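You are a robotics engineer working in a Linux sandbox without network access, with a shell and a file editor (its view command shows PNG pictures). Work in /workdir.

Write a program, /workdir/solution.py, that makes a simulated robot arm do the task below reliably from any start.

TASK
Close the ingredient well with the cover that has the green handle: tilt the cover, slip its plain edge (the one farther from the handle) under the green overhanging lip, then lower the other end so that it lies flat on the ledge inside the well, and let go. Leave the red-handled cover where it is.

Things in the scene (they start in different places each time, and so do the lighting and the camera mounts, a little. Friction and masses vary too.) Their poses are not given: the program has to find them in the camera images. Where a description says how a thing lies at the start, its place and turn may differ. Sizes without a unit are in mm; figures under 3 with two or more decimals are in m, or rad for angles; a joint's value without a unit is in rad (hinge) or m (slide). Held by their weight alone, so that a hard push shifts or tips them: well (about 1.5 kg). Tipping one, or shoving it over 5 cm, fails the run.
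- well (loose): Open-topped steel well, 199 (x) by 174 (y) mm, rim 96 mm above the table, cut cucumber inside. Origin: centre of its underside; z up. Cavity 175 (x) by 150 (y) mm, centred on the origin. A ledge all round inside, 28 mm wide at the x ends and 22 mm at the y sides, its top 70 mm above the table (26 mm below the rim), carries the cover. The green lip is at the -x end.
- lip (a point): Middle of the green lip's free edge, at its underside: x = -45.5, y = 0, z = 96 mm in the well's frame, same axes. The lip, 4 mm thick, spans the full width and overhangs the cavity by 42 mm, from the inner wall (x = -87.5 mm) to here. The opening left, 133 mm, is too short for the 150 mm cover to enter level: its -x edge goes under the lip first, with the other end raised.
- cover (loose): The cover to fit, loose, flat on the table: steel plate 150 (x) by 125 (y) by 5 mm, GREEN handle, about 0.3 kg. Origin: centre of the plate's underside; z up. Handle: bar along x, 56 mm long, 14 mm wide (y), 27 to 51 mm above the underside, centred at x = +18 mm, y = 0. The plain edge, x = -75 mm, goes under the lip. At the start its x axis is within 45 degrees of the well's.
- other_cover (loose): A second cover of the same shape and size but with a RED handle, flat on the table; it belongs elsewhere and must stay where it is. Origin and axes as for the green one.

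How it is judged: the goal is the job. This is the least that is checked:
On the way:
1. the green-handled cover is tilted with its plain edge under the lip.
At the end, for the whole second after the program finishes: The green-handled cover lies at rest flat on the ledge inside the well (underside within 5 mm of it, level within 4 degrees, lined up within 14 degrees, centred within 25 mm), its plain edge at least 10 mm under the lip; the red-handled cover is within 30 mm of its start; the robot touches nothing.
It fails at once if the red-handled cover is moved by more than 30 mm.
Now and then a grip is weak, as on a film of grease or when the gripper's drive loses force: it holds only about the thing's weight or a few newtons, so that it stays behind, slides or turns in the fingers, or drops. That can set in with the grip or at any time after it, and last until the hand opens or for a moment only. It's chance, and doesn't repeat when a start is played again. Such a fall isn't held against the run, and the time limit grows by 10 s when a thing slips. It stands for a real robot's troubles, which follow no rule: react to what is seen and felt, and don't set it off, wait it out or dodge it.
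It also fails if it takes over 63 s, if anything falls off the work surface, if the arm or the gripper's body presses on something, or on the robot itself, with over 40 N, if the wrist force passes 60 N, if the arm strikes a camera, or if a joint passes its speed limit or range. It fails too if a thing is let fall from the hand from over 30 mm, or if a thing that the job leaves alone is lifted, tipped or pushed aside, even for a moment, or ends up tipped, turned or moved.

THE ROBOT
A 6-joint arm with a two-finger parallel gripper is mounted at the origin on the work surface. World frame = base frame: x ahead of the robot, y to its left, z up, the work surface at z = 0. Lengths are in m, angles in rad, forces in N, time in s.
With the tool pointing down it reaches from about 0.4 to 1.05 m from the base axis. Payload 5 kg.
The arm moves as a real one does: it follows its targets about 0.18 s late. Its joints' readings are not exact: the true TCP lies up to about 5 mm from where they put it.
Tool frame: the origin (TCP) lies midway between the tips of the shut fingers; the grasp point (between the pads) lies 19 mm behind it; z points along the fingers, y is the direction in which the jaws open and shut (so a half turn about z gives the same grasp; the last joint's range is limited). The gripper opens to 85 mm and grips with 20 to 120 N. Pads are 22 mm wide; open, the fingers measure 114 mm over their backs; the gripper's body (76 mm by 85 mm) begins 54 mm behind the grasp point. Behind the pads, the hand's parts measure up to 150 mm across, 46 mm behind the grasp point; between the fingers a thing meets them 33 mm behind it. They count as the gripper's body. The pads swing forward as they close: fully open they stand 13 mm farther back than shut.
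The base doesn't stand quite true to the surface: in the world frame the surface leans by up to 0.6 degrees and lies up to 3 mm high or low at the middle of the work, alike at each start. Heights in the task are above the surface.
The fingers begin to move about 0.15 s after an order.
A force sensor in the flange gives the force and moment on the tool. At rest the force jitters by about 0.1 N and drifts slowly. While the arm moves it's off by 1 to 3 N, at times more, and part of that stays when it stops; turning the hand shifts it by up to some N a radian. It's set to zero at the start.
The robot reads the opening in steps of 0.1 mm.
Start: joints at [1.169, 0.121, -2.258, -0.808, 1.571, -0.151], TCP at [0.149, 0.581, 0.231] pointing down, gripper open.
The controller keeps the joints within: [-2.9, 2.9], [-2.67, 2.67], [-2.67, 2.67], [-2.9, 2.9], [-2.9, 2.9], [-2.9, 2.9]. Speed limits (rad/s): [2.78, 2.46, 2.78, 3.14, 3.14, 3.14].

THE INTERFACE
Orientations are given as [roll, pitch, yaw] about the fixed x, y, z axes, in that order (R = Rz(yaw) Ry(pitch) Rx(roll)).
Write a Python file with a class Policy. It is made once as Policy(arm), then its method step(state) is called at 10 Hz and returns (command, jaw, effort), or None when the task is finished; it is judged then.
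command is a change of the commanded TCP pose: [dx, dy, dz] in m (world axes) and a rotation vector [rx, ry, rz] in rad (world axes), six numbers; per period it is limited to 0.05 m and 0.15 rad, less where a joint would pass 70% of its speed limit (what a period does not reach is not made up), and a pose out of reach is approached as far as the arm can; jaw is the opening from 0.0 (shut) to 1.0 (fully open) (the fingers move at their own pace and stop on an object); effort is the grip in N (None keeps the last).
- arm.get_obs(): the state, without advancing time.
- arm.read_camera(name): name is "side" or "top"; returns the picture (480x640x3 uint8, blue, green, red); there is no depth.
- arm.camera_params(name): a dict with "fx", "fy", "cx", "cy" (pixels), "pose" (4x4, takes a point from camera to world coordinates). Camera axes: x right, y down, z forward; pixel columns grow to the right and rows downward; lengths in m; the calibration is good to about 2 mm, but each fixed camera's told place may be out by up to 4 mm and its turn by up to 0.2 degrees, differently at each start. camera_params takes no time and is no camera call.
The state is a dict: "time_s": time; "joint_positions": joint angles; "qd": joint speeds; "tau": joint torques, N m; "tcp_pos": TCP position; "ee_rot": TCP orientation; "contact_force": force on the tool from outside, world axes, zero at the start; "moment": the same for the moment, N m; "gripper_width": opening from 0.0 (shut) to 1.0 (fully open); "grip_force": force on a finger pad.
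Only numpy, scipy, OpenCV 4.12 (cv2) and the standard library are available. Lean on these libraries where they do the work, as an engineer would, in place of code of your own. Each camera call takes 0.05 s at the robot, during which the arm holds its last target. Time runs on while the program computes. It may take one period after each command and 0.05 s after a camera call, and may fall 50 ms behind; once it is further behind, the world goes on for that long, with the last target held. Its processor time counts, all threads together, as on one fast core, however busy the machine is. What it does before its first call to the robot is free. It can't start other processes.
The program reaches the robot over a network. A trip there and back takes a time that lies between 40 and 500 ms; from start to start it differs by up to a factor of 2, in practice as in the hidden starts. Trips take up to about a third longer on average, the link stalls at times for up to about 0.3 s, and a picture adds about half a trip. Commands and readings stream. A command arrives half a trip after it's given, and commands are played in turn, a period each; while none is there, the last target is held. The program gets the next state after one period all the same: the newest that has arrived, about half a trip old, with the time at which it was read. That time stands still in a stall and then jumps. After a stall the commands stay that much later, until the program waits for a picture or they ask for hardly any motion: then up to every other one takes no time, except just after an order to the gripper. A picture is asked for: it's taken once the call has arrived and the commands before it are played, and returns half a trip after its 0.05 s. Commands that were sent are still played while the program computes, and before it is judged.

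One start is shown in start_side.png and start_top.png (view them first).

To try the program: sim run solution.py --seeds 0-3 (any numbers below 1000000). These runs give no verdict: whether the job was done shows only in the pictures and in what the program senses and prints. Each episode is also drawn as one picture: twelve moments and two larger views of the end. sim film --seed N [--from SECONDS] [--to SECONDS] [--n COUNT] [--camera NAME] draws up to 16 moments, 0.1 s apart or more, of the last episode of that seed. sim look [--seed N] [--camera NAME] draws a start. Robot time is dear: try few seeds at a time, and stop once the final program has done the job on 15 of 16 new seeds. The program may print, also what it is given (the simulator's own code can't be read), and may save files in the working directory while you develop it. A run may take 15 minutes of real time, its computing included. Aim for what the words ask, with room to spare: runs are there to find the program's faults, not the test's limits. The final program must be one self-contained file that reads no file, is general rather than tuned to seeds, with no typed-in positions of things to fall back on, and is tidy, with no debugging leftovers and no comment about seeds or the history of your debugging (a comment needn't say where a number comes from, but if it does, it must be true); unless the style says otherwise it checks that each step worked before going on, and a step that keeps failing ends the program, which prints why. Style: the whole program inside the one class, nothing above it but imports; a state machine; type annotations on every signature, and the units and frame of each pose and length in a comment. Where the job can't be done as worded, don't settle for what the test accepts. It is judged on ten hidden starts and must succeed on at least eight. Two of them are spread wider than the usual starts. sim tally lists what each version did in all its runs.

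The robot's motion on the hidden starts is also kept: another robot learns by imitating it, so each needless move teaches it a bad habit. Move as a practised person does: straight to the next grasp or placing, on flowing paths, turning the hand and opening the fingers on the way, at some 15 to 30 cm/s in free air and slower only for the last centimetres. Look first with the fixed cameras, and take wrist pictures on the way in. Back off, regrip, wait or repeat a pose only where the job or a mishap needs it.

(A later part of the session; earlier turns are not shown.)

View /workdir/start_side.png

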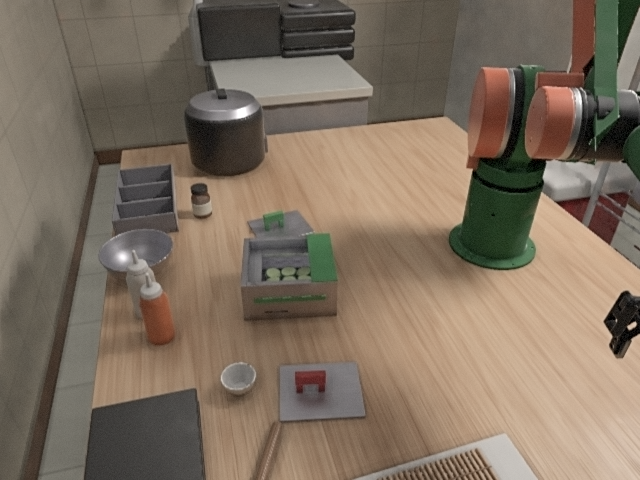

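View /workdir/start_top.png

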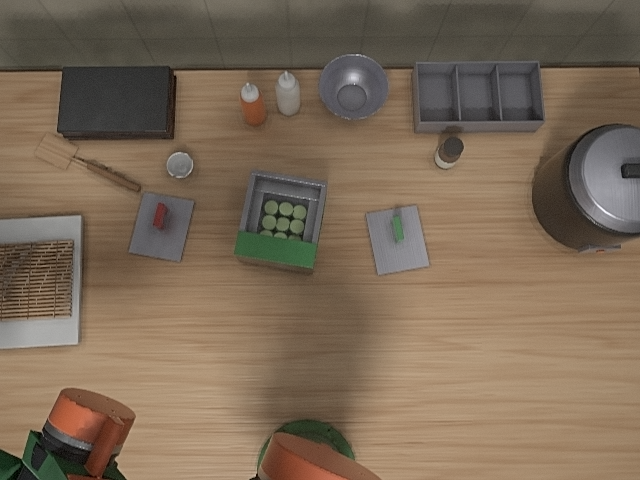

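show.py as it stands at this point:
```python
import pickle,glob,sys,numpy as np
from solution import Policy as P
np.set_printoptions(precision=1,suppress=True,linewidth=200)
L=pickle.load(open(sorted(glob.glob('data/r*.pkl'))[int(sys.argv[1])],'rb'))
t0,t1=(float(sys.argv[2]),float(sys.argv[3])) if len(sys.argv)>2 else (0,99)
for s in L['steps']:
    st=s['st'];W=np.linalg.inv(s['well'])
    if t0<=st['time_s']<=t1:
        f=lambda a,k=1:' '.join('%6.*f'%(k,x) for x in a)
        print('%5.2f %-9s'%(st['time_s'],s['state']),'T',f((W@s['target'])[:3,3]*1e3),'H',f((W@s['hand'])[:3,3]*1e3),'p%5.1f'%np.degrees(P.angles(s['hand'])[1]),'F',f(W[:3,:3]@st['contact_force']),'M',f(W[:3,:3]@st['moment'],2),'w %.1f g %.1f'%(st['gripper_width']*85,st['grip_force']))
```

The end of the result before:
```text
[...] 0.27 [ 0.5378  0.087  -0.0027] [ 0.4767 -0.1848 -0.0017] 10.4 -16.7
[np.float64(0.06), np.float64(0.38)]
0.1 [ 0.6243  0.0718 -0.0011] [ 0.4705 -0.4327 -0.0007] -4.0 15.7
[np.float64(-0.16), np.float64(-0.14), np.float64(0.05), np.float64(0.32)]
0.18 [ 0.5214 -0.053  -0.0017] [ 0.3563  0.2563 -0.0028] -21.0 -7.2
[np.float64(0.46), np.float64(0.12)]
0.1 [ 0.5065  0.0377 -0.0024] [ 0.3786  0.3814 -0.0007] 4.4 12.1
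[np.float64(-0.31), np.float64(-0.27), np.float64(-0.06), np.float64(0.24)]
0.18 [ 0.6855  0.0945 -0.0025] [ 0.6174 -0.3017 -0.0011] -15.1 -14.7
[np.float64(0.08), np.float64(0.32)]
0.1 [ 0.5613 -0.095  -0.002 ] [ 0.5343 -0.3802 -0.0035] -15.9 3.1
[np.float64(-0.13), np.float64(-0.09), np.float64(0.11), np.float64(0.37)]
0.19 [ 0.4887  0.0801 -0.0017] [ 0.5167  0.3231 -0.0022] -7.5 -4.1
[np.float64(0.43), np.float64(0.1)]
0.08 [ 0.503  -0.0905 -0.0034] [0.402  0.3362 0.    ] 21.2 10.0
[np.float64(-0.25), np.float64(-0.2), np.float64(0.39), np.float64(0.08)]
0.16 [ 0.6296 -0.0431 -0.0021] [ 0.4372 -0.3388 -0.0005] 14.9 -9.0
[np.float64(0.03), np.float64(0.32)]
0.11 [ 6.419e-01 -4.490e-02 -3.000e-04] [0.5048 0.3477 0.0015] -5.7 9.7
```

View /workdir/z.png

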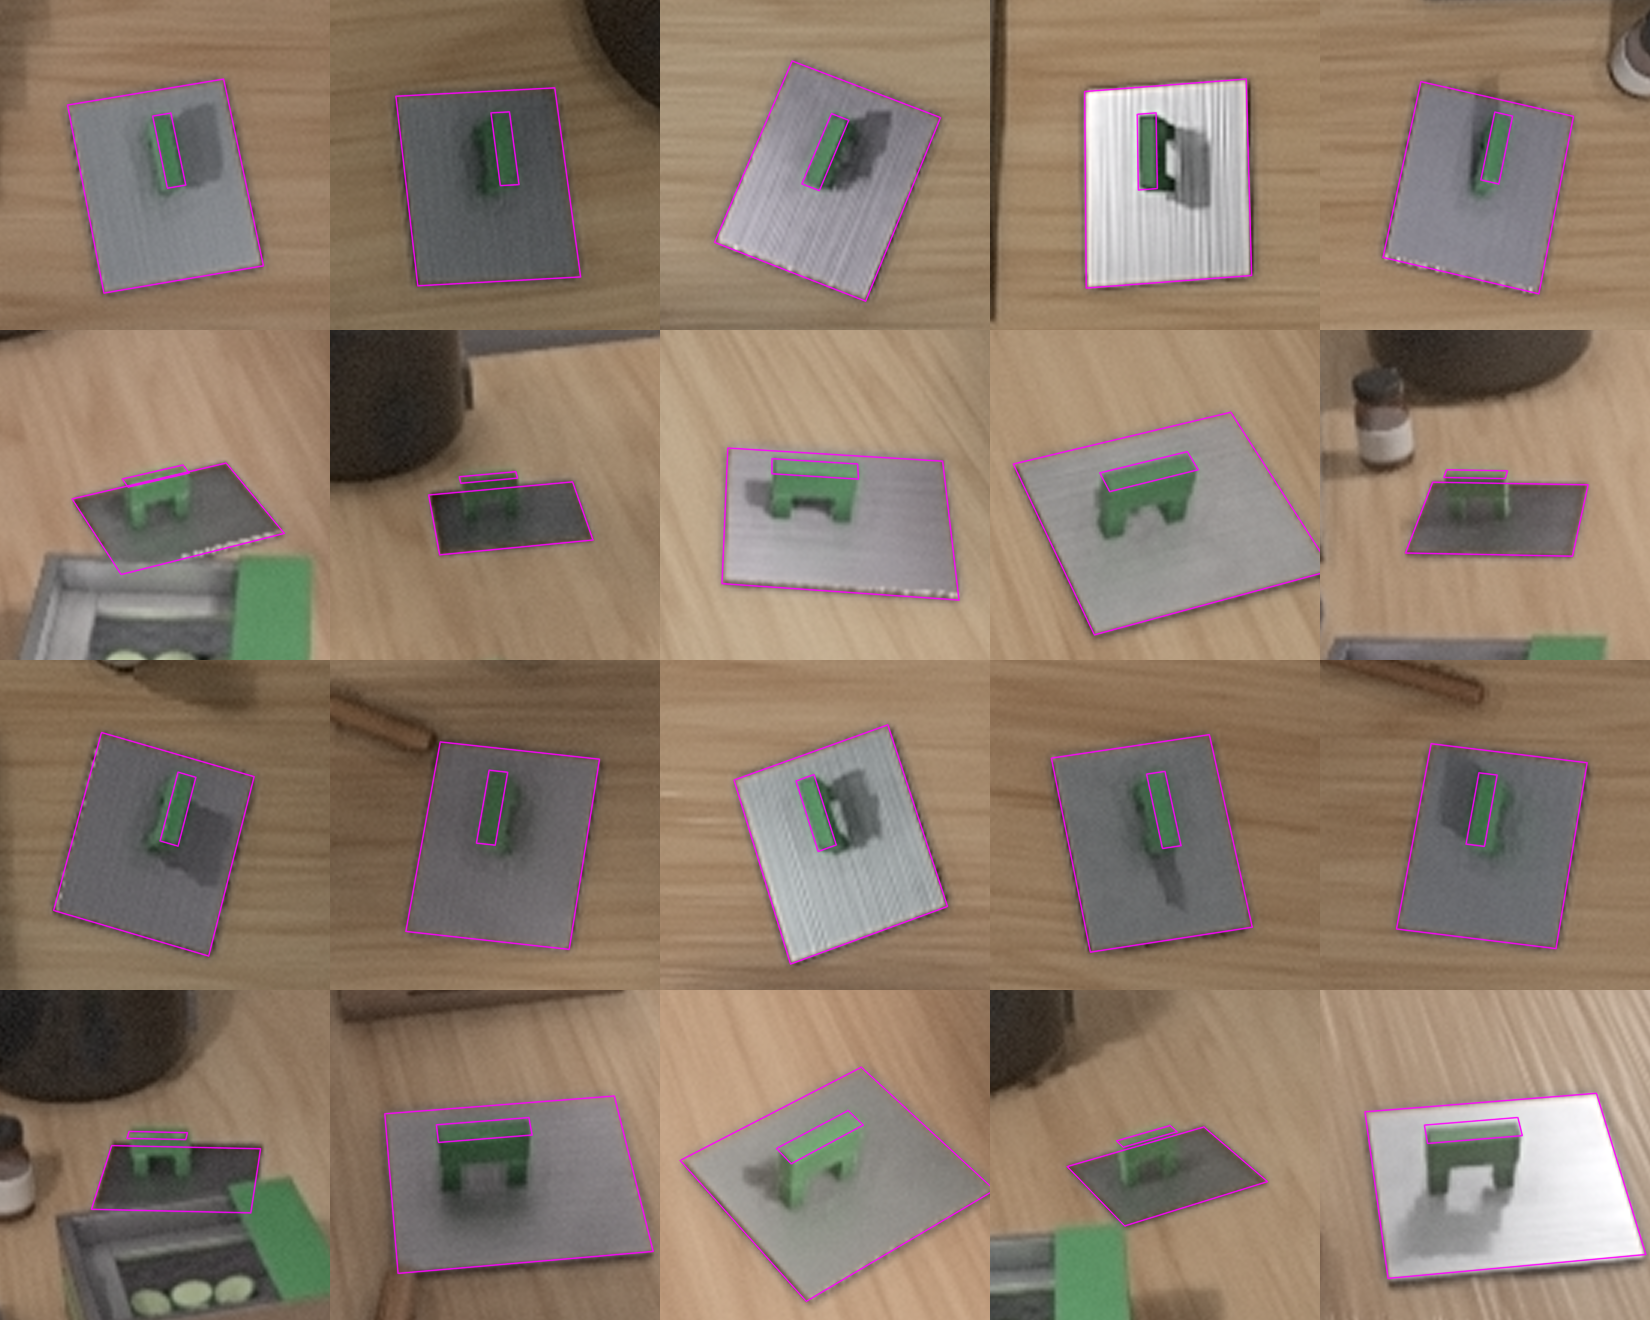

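```bash
cd /workdir; cat solution.py devtail.py > dev.py; sim run dev.py --seeds 0-1; python3 show.py -2; ls pics
```

```text
seed 0: stopped at 12.22 s: the force at the wrist passed 60 N (12.22 s, 0.24 s of it while the program computed)
  peaks (forces smoothed over 0.04 s; joint_speed as a share of its limit): {'wrist_N': 60.16, 'joint_speed': 0.42}
  printed:
    [np.float64(-0.19), np.float64(-0.18), np.float64(-0.26), np.float64(-0.23), np.float64(0.35), np.float64(0.06)]
    0.0 reach | 5.3 grasp | 6.0 carry | 8.2 line_up | 9.1 insert | 11.3 seat | 11.9 release | 
seed 1: ran (16.58 s, 0.12 s of it while the program computed)
  peaks (forces smoothed over 0.04 s; joint_speed as a share of its limit): {'wrist_N': 48.61, 'joint_speed': 0.3}
  printed:
    [np.float64(0.06), np.float64(0.38)]
    0.0 reach | 6.0 grasp | 6.6 carry | 9.5 line_up | 10.2 insert | 12.4 seat | 13.3 release | 13.8 withdraw | done
    14.5 None | /workdir/data/r1799217333590389839.pkl
seed 0 drawn, picture: /workdir/pics/film_12_0.png
seed 1 drawn, picture: /workdir/pics/film_12_1.png
2 run
film_12_0.png
film_12_1.png
look_1.png
Traceback (most recent call last):
  File "/workdir/show.py", line 4, in <module>
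    L=pickle.load(open(sorted(glob.glob('data/r*.pkl'))[int(sys.argv[1])],'rb'))
                       ~~~~~~~~~~~~~~~~~~~~~~~~~~~~~~~~^^^^^^^^^^^^^^^^^^
IndexError: list index out of range
```

```bash
cd /workdir; python3 show.py -1 4.5 20
```

View /workdir/pics/film_12_1.png

```text
 4.58 reach     T -227.8 -331.0  205.8 H -187.3 -205.4  212.5 p -0.0 F   -4.6    0.2    1.1 M  -0.01   0.01  -0.00 w 44.0 g 0.0
 4.70 reach     T -236.2 -356.0  204.5 H -197.1 -234.5  211.2 p -0.0 F   -4.1   -0.4   -1.3 M  -0.01   0.04   0.02 w 44.0 g 0.0
 4.76 reach     T -244.5 -380.7  200.4 H -202.0 -249.1  210.5 p -0.0 F   -4.7    0.3    0.1 M  -0.01   0.02  -0.00 w 44.0 g 0.0
 4.89 reach     T -252.4 -404.2  190.9 H -213.1 -282.4  209.2 p -0.1 F   -4.8    1.2   -0.8 M   0.00   0.02  -0.01 w 44.0 g 0.0
 4.99 reach     T -259.2 -424.3  174.6 H -221.5 -307.5  208.2 p -0.1 F   -5.7    1.3    1.1 M  -0.01   0.02  -0.01 w 44.0 g 0.0
 5.11 reach     T -264.0 -438.7  152.1 H -231.3 -336.6  206.7 p -0.1 F   -5.2    2.0    0.1 M  -0.00   0.02  -0.01 w 44.0 g 0.0
 5.18 reach     T -266.8 -446.8  126.0 H -237.5 -355.4  205.5 p -0.1 F   -5.2    1.7    1.6 M  -0.01   0.02  -0.02 w 44.0 g 0.0
 5.29 reach     T -267.8 -449.7  100.4 H -246.2 -382.1  201.0 p -0.2 F   -6.7    1.0    0.3 M  -0.00   0.03  -0.02 w 44.0 g 0.0
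 5.39 reach     T -267.8 -450.0   80.1 H -253.5 -405.4  191.9 p -0.3 F   -6.8    1.6   -0.5 M  -0.02   0.03  -0.02 w 44.0 g 0.0
 5.50 reach     T -267.8 -450.0   65.8 H -260.4 -426.2  174.2 p -0.3 F   -6.3    0.8    1.0 M  -0.03   0.04  -0.03 w 44.0 g 0.0
 5.59 reach     T -267.8 -450.0   56.3 H -264.7 -438.5  153.1 p -0.3 F   -5.2    2.7    0.1 M  -0.04   0.04  -0.03 w 44.0 g 0.0
 5.70 reach     T -267.8 -450.0   47.4 H -268.0 -446.2  124.3 p -0.1 F   -6.8    1.3   -0.8 M  -0.05   0.04  -0.02 w 44.0 g 0.0
 5.78 reach     T -267.8 -450.0   39.3 H -269.5 -448.1  102.6 p  0.1 F   -5.4    2.1   -1.1 M  -0.02   0.03  -0.03 w 44.0 g 0.0
 5.90 reach     T -267.8 -450.0   36.4 H -270.5 -448.0   77.9 p  0.2 F   -6.5    3.0   -0.8 M  -0.01   0.04  -0.03 w 44.0 g 0.0
 6.00 grasp     T -267.8 -450.0   36.4 H -270.6 -447.9   63.8 p  0.3 F   -7.0    1.4    0.1 M  -0.01   0.04  -0.02 w 44.0 g 0.0
 6.10 grasp     T -267.8 -450.0   36.4 H -270.3 -448.6   54.8 p  0.2 F   -6.0    2.8   -0.2 M   0.00   0.03  -0.02 w 44.0 g 0.0
 6.19 grasp     T -267.8 -450.0   36.4 H -269.7 -449.9   48.4 p  0.0 F   -5.6    3.1    0.1 M  -0.00   0.03  -0.03 w 44.0 g 0.0
 6.30 grasp     T -267.8 -450.0   36.4 H -269.2 -450.5   41.4 p -0.0 F   -5.6    2.2   -0.5 M   0.00   0.03  -0.03 w 44.0 g 0.0
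 6.40 grasp     T -267.8 -450.0   36.4 H -268.9 -449.9   37.3 p  0.1 F   -5.9    2.7    0.1 M  -0.01   0.03  -0.03 w 39.4 g 0.0
 6.47 grasp     T -267.8 -450.0   36.4 H -268.6 -449.8   36.8 p  0.0 F   -5.6    2.4   -0.4 M  -0.00   0.03  -0.03 w 29.6 g 0.0
 6.59 carry     T -267.8 -450.0   39.4 H -268.0 -450.2   37.6 p -0.1 F   -5.8    1.6    2.4 M  -0.20   0.24  -0.08 w 13.4 g 50.9
 6.71 carry     T -267.8 -450.0   48.1 H -267.7 -450.3   37.7 p -0.1 F   -5.9    2.3   -1.1 M  -0.02   0.09  -0.03 w 13.4 g 50.3
 6.80 carry     T -267.8 -450.0   62.7 H -267.7 -450.3   37.7 p -0.1 F   -5.7    2.4   -1.8 M  -0.01   0.08  -0.02 w 13.4 g 50.3
 6.89 carry     T -267.8 -450.0   83.1 H -267.7 -450.3   37.7 p -0.1 F   -5.5    2.6   -0.1 M  -0.01   0.09  -0.04 w 13.4 g 50.5
 6.97 carry     T -267.8 -450.0  109.1 H -267.7 -450.3   37.7 p -0.1 F   -5.4    2.0   -0.5 M  -0.15   0.10  -0.00 w 13.4 g 50.4
 7.09 carry     T -265.7 -447.1  136.6 H -267.9 -449.9   40.2 p  0.1 F   -5.9    2.4   -3.4 M  -0.02  -0.00  -0.03 w 13.4 g 50.1
 7.17 carry     T -256.6 -434.7  160.1 H -268.1 -449.4   46.9 p  0.2 F   -6.4    2.8   -4.0 M  -0.03  -0.00  -0.02 w 13.4 g 50.1
 7.30 carry     T -241.4 -413.9  172.1 H -268.2 -449.3   66.2 p  0.2 F   -6.3    1.0   -4.4 M  -0.01   0.01  -0.02 w 13.4 g 50.1
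 7.40 carry     T -224.8 -391.2  175.0 H -267.9 -449.6   88.0 p  0.1 F   -6.3    1.3   -3.2 M  -0.01   0.01  -0.03 w 13.4 g 50.1
 7.49 carry     T -208.2 -368.4  176.5 H -266.8 -449.3  112.1 p -0.0 F   -6.1    1.0   -1.9 M  -0.06   0.04  -0.00 w 13.4 g 50.1
 7.60 carry     T -191.6 -345.6  178.0 H -261.4 -444.6  142.6 p -0.6 F   -6.9    1.2   -2.7 M  -0.09   0.09  -0.01 w 13.4 g 50.1
 7.69 carry     T -175.1 -322.8  179.5 H -251.7 -433.7  164.5 p -1.4 F   -7.2   -0.1   -1.1 M  -0.08   0.08  -0.03 w 13.4 g 50.2
 7.80 carry     T -158.7 -300.0  180.9 H -236.0 -412.8  178.5 p -2.4 F   -7.5    1.3    0.8 M  -0.04   0.05  -0.05 w 13.4 g 50.2
 7.90 carry     T -142.3 -277.3  182.4 H -220.3 -389.7  181.2 p -3.1 F   -6.6    2.0   -1.6 M   0.01   0.06  -0.02 w 13.4 g 50.2
 8.00 carry     T -126.0 -254.6  183.9 H -204.4 -366.0  180.4 p -3.8 F   -6.7    2.7   -2.1 M   0.03   0.08  -0.03 w 13.4 g 50.1
 8.10 carry     T -109.7 -231.8  185.3 H -188.2 -342.7  180.5 p -4.7 F   -7.0    2.4   -2.2 M   0.01   0.10  -0.03 w 13.4 g 50.1
 8.20 carry     T  -93.5 -209.1  186.7 H -171.7 -320.0  181.9 p -5.6 F   -5.4    3.5   -3.8 M   0.03   0.11  -0.03 w 13.4 g 50.1
 8.31 carry     T  -77.4 -186.5  188.1 H -153.8 -295.4  183.8 p -6.6 F   -6.8    3.1   -2.2 M   0.03   0.13  -0.03 w 13.4 g 50.1
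 8.40 carry     T  -61.3 -163.8  189.5 H -138.7 -274.7  185.8 p -7.6 F   -5.0    1.0   -2.0 M   0.02   0.14  -0.02 w 13.4 g 50.1
 8.47 carry     T  -45.2 -141.2  190.9 H -127.7 -259.6  187.2 p -8.2 F   -5.6    1.4   -3.6 M   0.02   0.14  -0.02 w 13.4 g 50.1
 8.57 carry     T  -29.2 -118.6  192.3 H -110.0 -235.1  189.1 p -9.3 F   -4.9    1.7   -3.9 M   0.02   0.20  -0.02 w 13.4 g 50.1
 8.70 carry     T  -13.3  -96.0  193.6 H  -89.8 -206.6  190.7 p-10.5 F   -5.8    0.9   -4.1 M   0.01   0.20  -0.03 w 13.4 g 50.1
 8.80 carry     T    2.6  -73.5  195.0 H  -74.0 -183.6  191.6 p-11.4 F   -5.6    0.2   -3.1 M   0.01   0.21  -0.04 w 13.4 g 50.1
 8.90 carry     T   18.5  -51.0  196.3 H  -58.9 -160.3  192.0 p-12.2 F   -7.3    0.4   -5.0 M   0.04   0.24  -0.02 w 13.4 g 50.1
 9.01 carry     T   33.4  -29.8  196.4 H  -41.6 -135.8  193.4 p-13.2 F   -6.5    1.0   -4.9 M   0.02   0.26  -0.03 w 13.4 g 50.1
 9.07 carry     T   44.8  -13.6  193.3 H  -30.8 -120.8  194.4 p-13.9 F   -6.5    0.7   -3.7 M   0.02   0.28  -0.03 w 13.4 g 50.1
 9.19 carry     T   51.9   -3.4  186.6 H  -12.2  -94.6  196.1 p-15.0 F   -5.4    0.7   -1.9 M   0.01   0.29  -0.01 w 13.4 g 50.1
 9.28 carry     T   54.2   -0.2  179.1 H    1.0  -75.8  197.2 p-15.8 F   -5.7    1.7   -3.0 M   0.03   0.31  -0.01 w 13.4 g 50.1
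 9.40 carry     T   54.3    0.0  176.2 H   20.5  -48.2  198.6 p-17.0 F   -6.2    2.0   -4.4 M   0.03   0.31  -0.01 w 13.4 g 50.1
 9.48 line_up   T   54.3    0.0  176.2 H   32.3  -31.5  198.4 p-17.8 F   -5.6    1.8   -3.7 M   0.05   0.32  -0.00 w 13.4 g 50.1
10.25 insert    T   54.1    0.0  173.1 H   54.6   -0.6  178.3 p-19.1 F   -5.4    0.6   -3.6 M   0.01   0.37  -0.02 w 13.4 g 50.1
10.34 insert    T   53.4   -0.0  164.7 H   54.6   -0.3  178.1 p-19.1 F   -5.3    0.5   -3.5 M   0.00   0.37  -0.02 w 13.4 g 50.1
10.46 insert    T   52.7    0.0  155.5 H   54.4   -0.1  177.2 p-19.0 F   -5.3    0.9   -3.2 M   0.00   0.36  -0.01 w 13.4 g 50.1
10.54 insert    T   50.4    0.0  147.3 H   54.4   -0.1  176.6 p-18.9 F   -5.6    1.0   -3.6 M  -0.01   0.36  -0.01 w 13.4 g 50.1
10.66 insert    T   46.2    0.0  141.9 H   54.4   -0.1  175.4 p-19.0 F   -5.7    0.8   -2.9 M  -0.01   0.36  -0.02 w 13.4 g 50.1
10.76 insert    T   41.4   -0.0  139.4 H   54.4   -0.2  171.1 p-18.9 F   -5.9    1.3   -3.4 M  -0.01   0.34  -0.03 w 13.4 g 50.1
10.86 insert    T   36.7    0.0  138.2 H   53.5   -0.1  162.1 p-18.5 F   -5.6    1.8   -2.3 M  -0.00   0.33   0.00 w 13.4 g 50.1
10.96 insert    T   32.0   -0.0  137.1 H   51.1    0.2  151.0 p-17.9 F   -5.4    1.3   -2.0 M  -0.00   0.35  -0.01 w 13.4 g 50.1
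11.02 insert    T   27.4    0.0  136.1 H   49.6    0.4  145.7 p-17.5 F   -5.6    0.9   -3.7 M  -0.01   0.36  -0.01 w 13.4 g 50.1
11.16 insert    T   22.7    0.0  135.0 H   44.7    0.7  140.0 p-16.7 F   -5.0    0.7   -3.6 M  -0.01   0.28  -0.02 w 13.4 g 50.1
11.26 insert    T   18.0   -0.0  133.8 H   39.8    0.7  138.8 p-16.1 F   -4.8    1.0   -3.3 M  -0.00   0.33  -0.03 w 13.4 g 50.1
11.34 insert    T   13.5   -0.0  132.6 H   36.0    0.4  139.1 p-15.7 F   -5.1    2.0   -3.1 M   0.01   0.29  -0.01 w 13.4 g 50.1
11.46 insert    T   10.7    0.0  130.8 H   31.0   -0.0  138.9 p-15.1 F   -4.9    0.7   -3.0 M   0.00   0.27  -0.02 w 13.4 g 50.1
11.54 insert    T   10.2    0.0  128.5 H   27.1   -0.1  137.6 p-14.6 F   -5.9    1.0   -2.9 M  -0.00   0.28  -0.00 w 13.4 g 50.1
11.66 insert    T   11.3   -0.0  126.1 H   21.2   -0.0  135.1 p-13.7 F   -5.8    0.2   -3.2 M   0.00   0.27  -0.02 w 13.4 g 50.1
11.76 insert    T   12.5   -0.0  123.7 H   16.3    0.1  133.2 p-13.0 F   -4.8    0.6   -3.0 M  -0.00   0.26  -0.00 w 13.4 g 50.1
11.83 insert    T   13.6   -0.0  121.3 H   13.3    0.1  131.7 p-12.3 F   -5.4    0.5   -2.0 M  -0.00   0.26  -0.02 w 13.4 g 50.1
11.96 insert    T   14.7   -0.0  118.8 H    9.9   -0.3  128.8 p-10.8 F   -4.9    0.5   -2.3 M  -0.00   0.23  -0.00 w 13.4 g 50.1
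12.02 insert    T   15.7    0.0  116.3 H    9.2   -0.4  127.4 p-10.1 F   -4.4   -0.1   -3.1 M  -0.02   0.23  -0.03 w 13.4 g 50.1
12.16 insert    T   16.7    0.0  113.8 H   10.4   -0.6  124.6 p -8.3 F   -4.7    1.0   -3.0 M  -0.01   0.16  -0.00 w 13.4 g 50.1
12.25 insert    T   17.6   -0.0  111.3 H   11.7   -0.6  122.9 p -7.1 F   -5.0    1.2   -2.4 M  -0.02   0.11  -0.01 w 13.4 g 50.1
12.36 insert    T   18.0    0.0  110.0 H   12.7   -0.6  120.4 p -5.8 F   -5.0    0.8   -2.5 M  -0.01   0.09  -0.02 w 13.4 g 50.1
12.45 seat      T   18.0    0.0  109.2 H   13.3   -0.5  117.9 p -4.5 F   -4.8    1.0   -2.0 M  -0.01   0.08  -0.00 w 13.4 g 50.1
12.55 seat      T   18.0    0.0  108.1 H   14.4   -0.5  115.4 p -3.2 F   -4.4    0.8   -1.6 M  -0.01   0.04  -0.02 w 13.4 g 50.1
12.66 seat      T   18.0    0.0  107.0 H   15.5   -0.5  112.9 p -1.7 F   -5.1    1.0   -1.7 M  -0.01   0.02  -0.01 w 13.4 g 50.1
12.76 seat      T   18.0    0.0  105.8 H   16.8   -0.6  111.6 p -0.8 F   -5.5    1.1   -1.6 M  -0.01   0.01  -0.00 w 13.4 g 50.1
12.84 seat      T   18.0    0.0  104.7 H   17.8   -0.6  111.2 p -0.4 F   -4.2    0.9   -2.4 M   0.01  -0.01  -0.00 w 13.4 g 50.1
12.96 seat      T   18.0    0.0  103.6 H   18.0   -0.4  110.4 p -0.2 F   -4.2    1.0   -1.7 M  -0.01  -0.02  -0.01 w 13.4 g 50.1
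13.06 seat      T   18.0    0.0  102.4 H   17.5   -0.1  108.4 p -0.1 F   -4.8    1.1   -2.0 M   0.00  -0.02   0.00 w 13.4 g 50.1
13.12 seat      T   18.0    0.0  101.3 H   17.2    0.1  106.9 p  0.1 F   -4.4    1.2   -2.0 M  -0.00  -0.01  -0.02 w 13.4 g 50.1
13.27 release   T   18.0   -0.1  105.7 H   18.0   -0.1  105.7 p -0.0 F   -6.9    2.1   11.2 M   0.15   0.50   0.01 w 13.4 g 52.1
13.36 release   T   18.0   -0.1  105.7 H   18.8   -0.3  105.6 p -0.2 F   -9.9    2.3   23.7 M   0.32   1.11  -0.00 w 13.4 g 53.9
13.45 release   T   18.0   -0.1  105.7 H   19.5   -0.5  105.6 p -0.3 F  -12.9    3.0   35.8 M   0.50   1.68   0.01 w 13.4 g 55.7
13.57 release   T   18.0   -0.1  105.7 H   20.4   -0.7  105.6 p -0.4 F  -15.6    4.1   49.8 M   0.73   2.37   0.00 w 13.4 g 57.8
13.66 release   T   18.0   -0.1  105.7 H   19.8   -0.5  105.0 p -0.3 F   -3.5    0.8    1.2 M   0.01  -0.02  -0.00 w 18.1 g 0.0
13.75 withdraw  T   18.0   -0.1  108.7 H   19.0   -0.3  104.6 p -0.1 F   -4.2    1.1    0.1 M   0.00   0.01  -0.00 w 31.6 g 0.0
13.85 withdraw  T   18.0   -0.1  117.5 H   18.9   -0.3  105.6 p -0.1 F   -4.2    1.3   -0.6 M   0.00   0.01   0.00 w 43.8 g 0.0
13.96 withdraw  T   18.0   -0.1  132.2 H   18.5   -0.2  106.0 p -0.1 F   -4.8    1.4   -0.4 M   0.01   0.03   0.00 w 44.0 g 0.0
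14.06 withdraw  T   18.0   -0.1  152.8 H   18.3   -0.1  105.9 p -0.1 F   -4.3    1.1   -0.3 M  -0.00   0.01   0.00 w 44.0 g 0.0
14.15 withdraw  T   18.0   -0.1  173.5 H   17.8    0.0  106.2 p  0.0 F   -4.1    0.9   -0.3 M  -0.01   0.02   0.00 w 44.0 g 0.0
14.25 withdraw  T   18.0   -0.1  188.2 H   17.1    0.3  109.2 p  0.2 F   -4.9    0.3    0.4 M  -0.01   0.03  -0.02 w 44.0 g 0.0
14.36 withdraw  T   18.0   -0.1  197.0 H   16.7    0.4  119.4 p  0.3 F   -5.4    1.2   -0.9 M   0.01   0.02  -0.01 w 44.0 g 0.0
14.46 withdraw  T   18.0   -0.1  200.0 H   17.1    0.3  135.9 p  0.2 F   -4.4    2.5   -1.3 M  -0.01   0.03  -0.01 w 44.0 g 0.0
14.53 None      T   18.0   -0.1  200.0 H   17.2    0.2  149.2 p  0.1 F   -4.8    1.9   -0.6 M   0.00   0.01  -0.00 w 44.0 g 0.0
```

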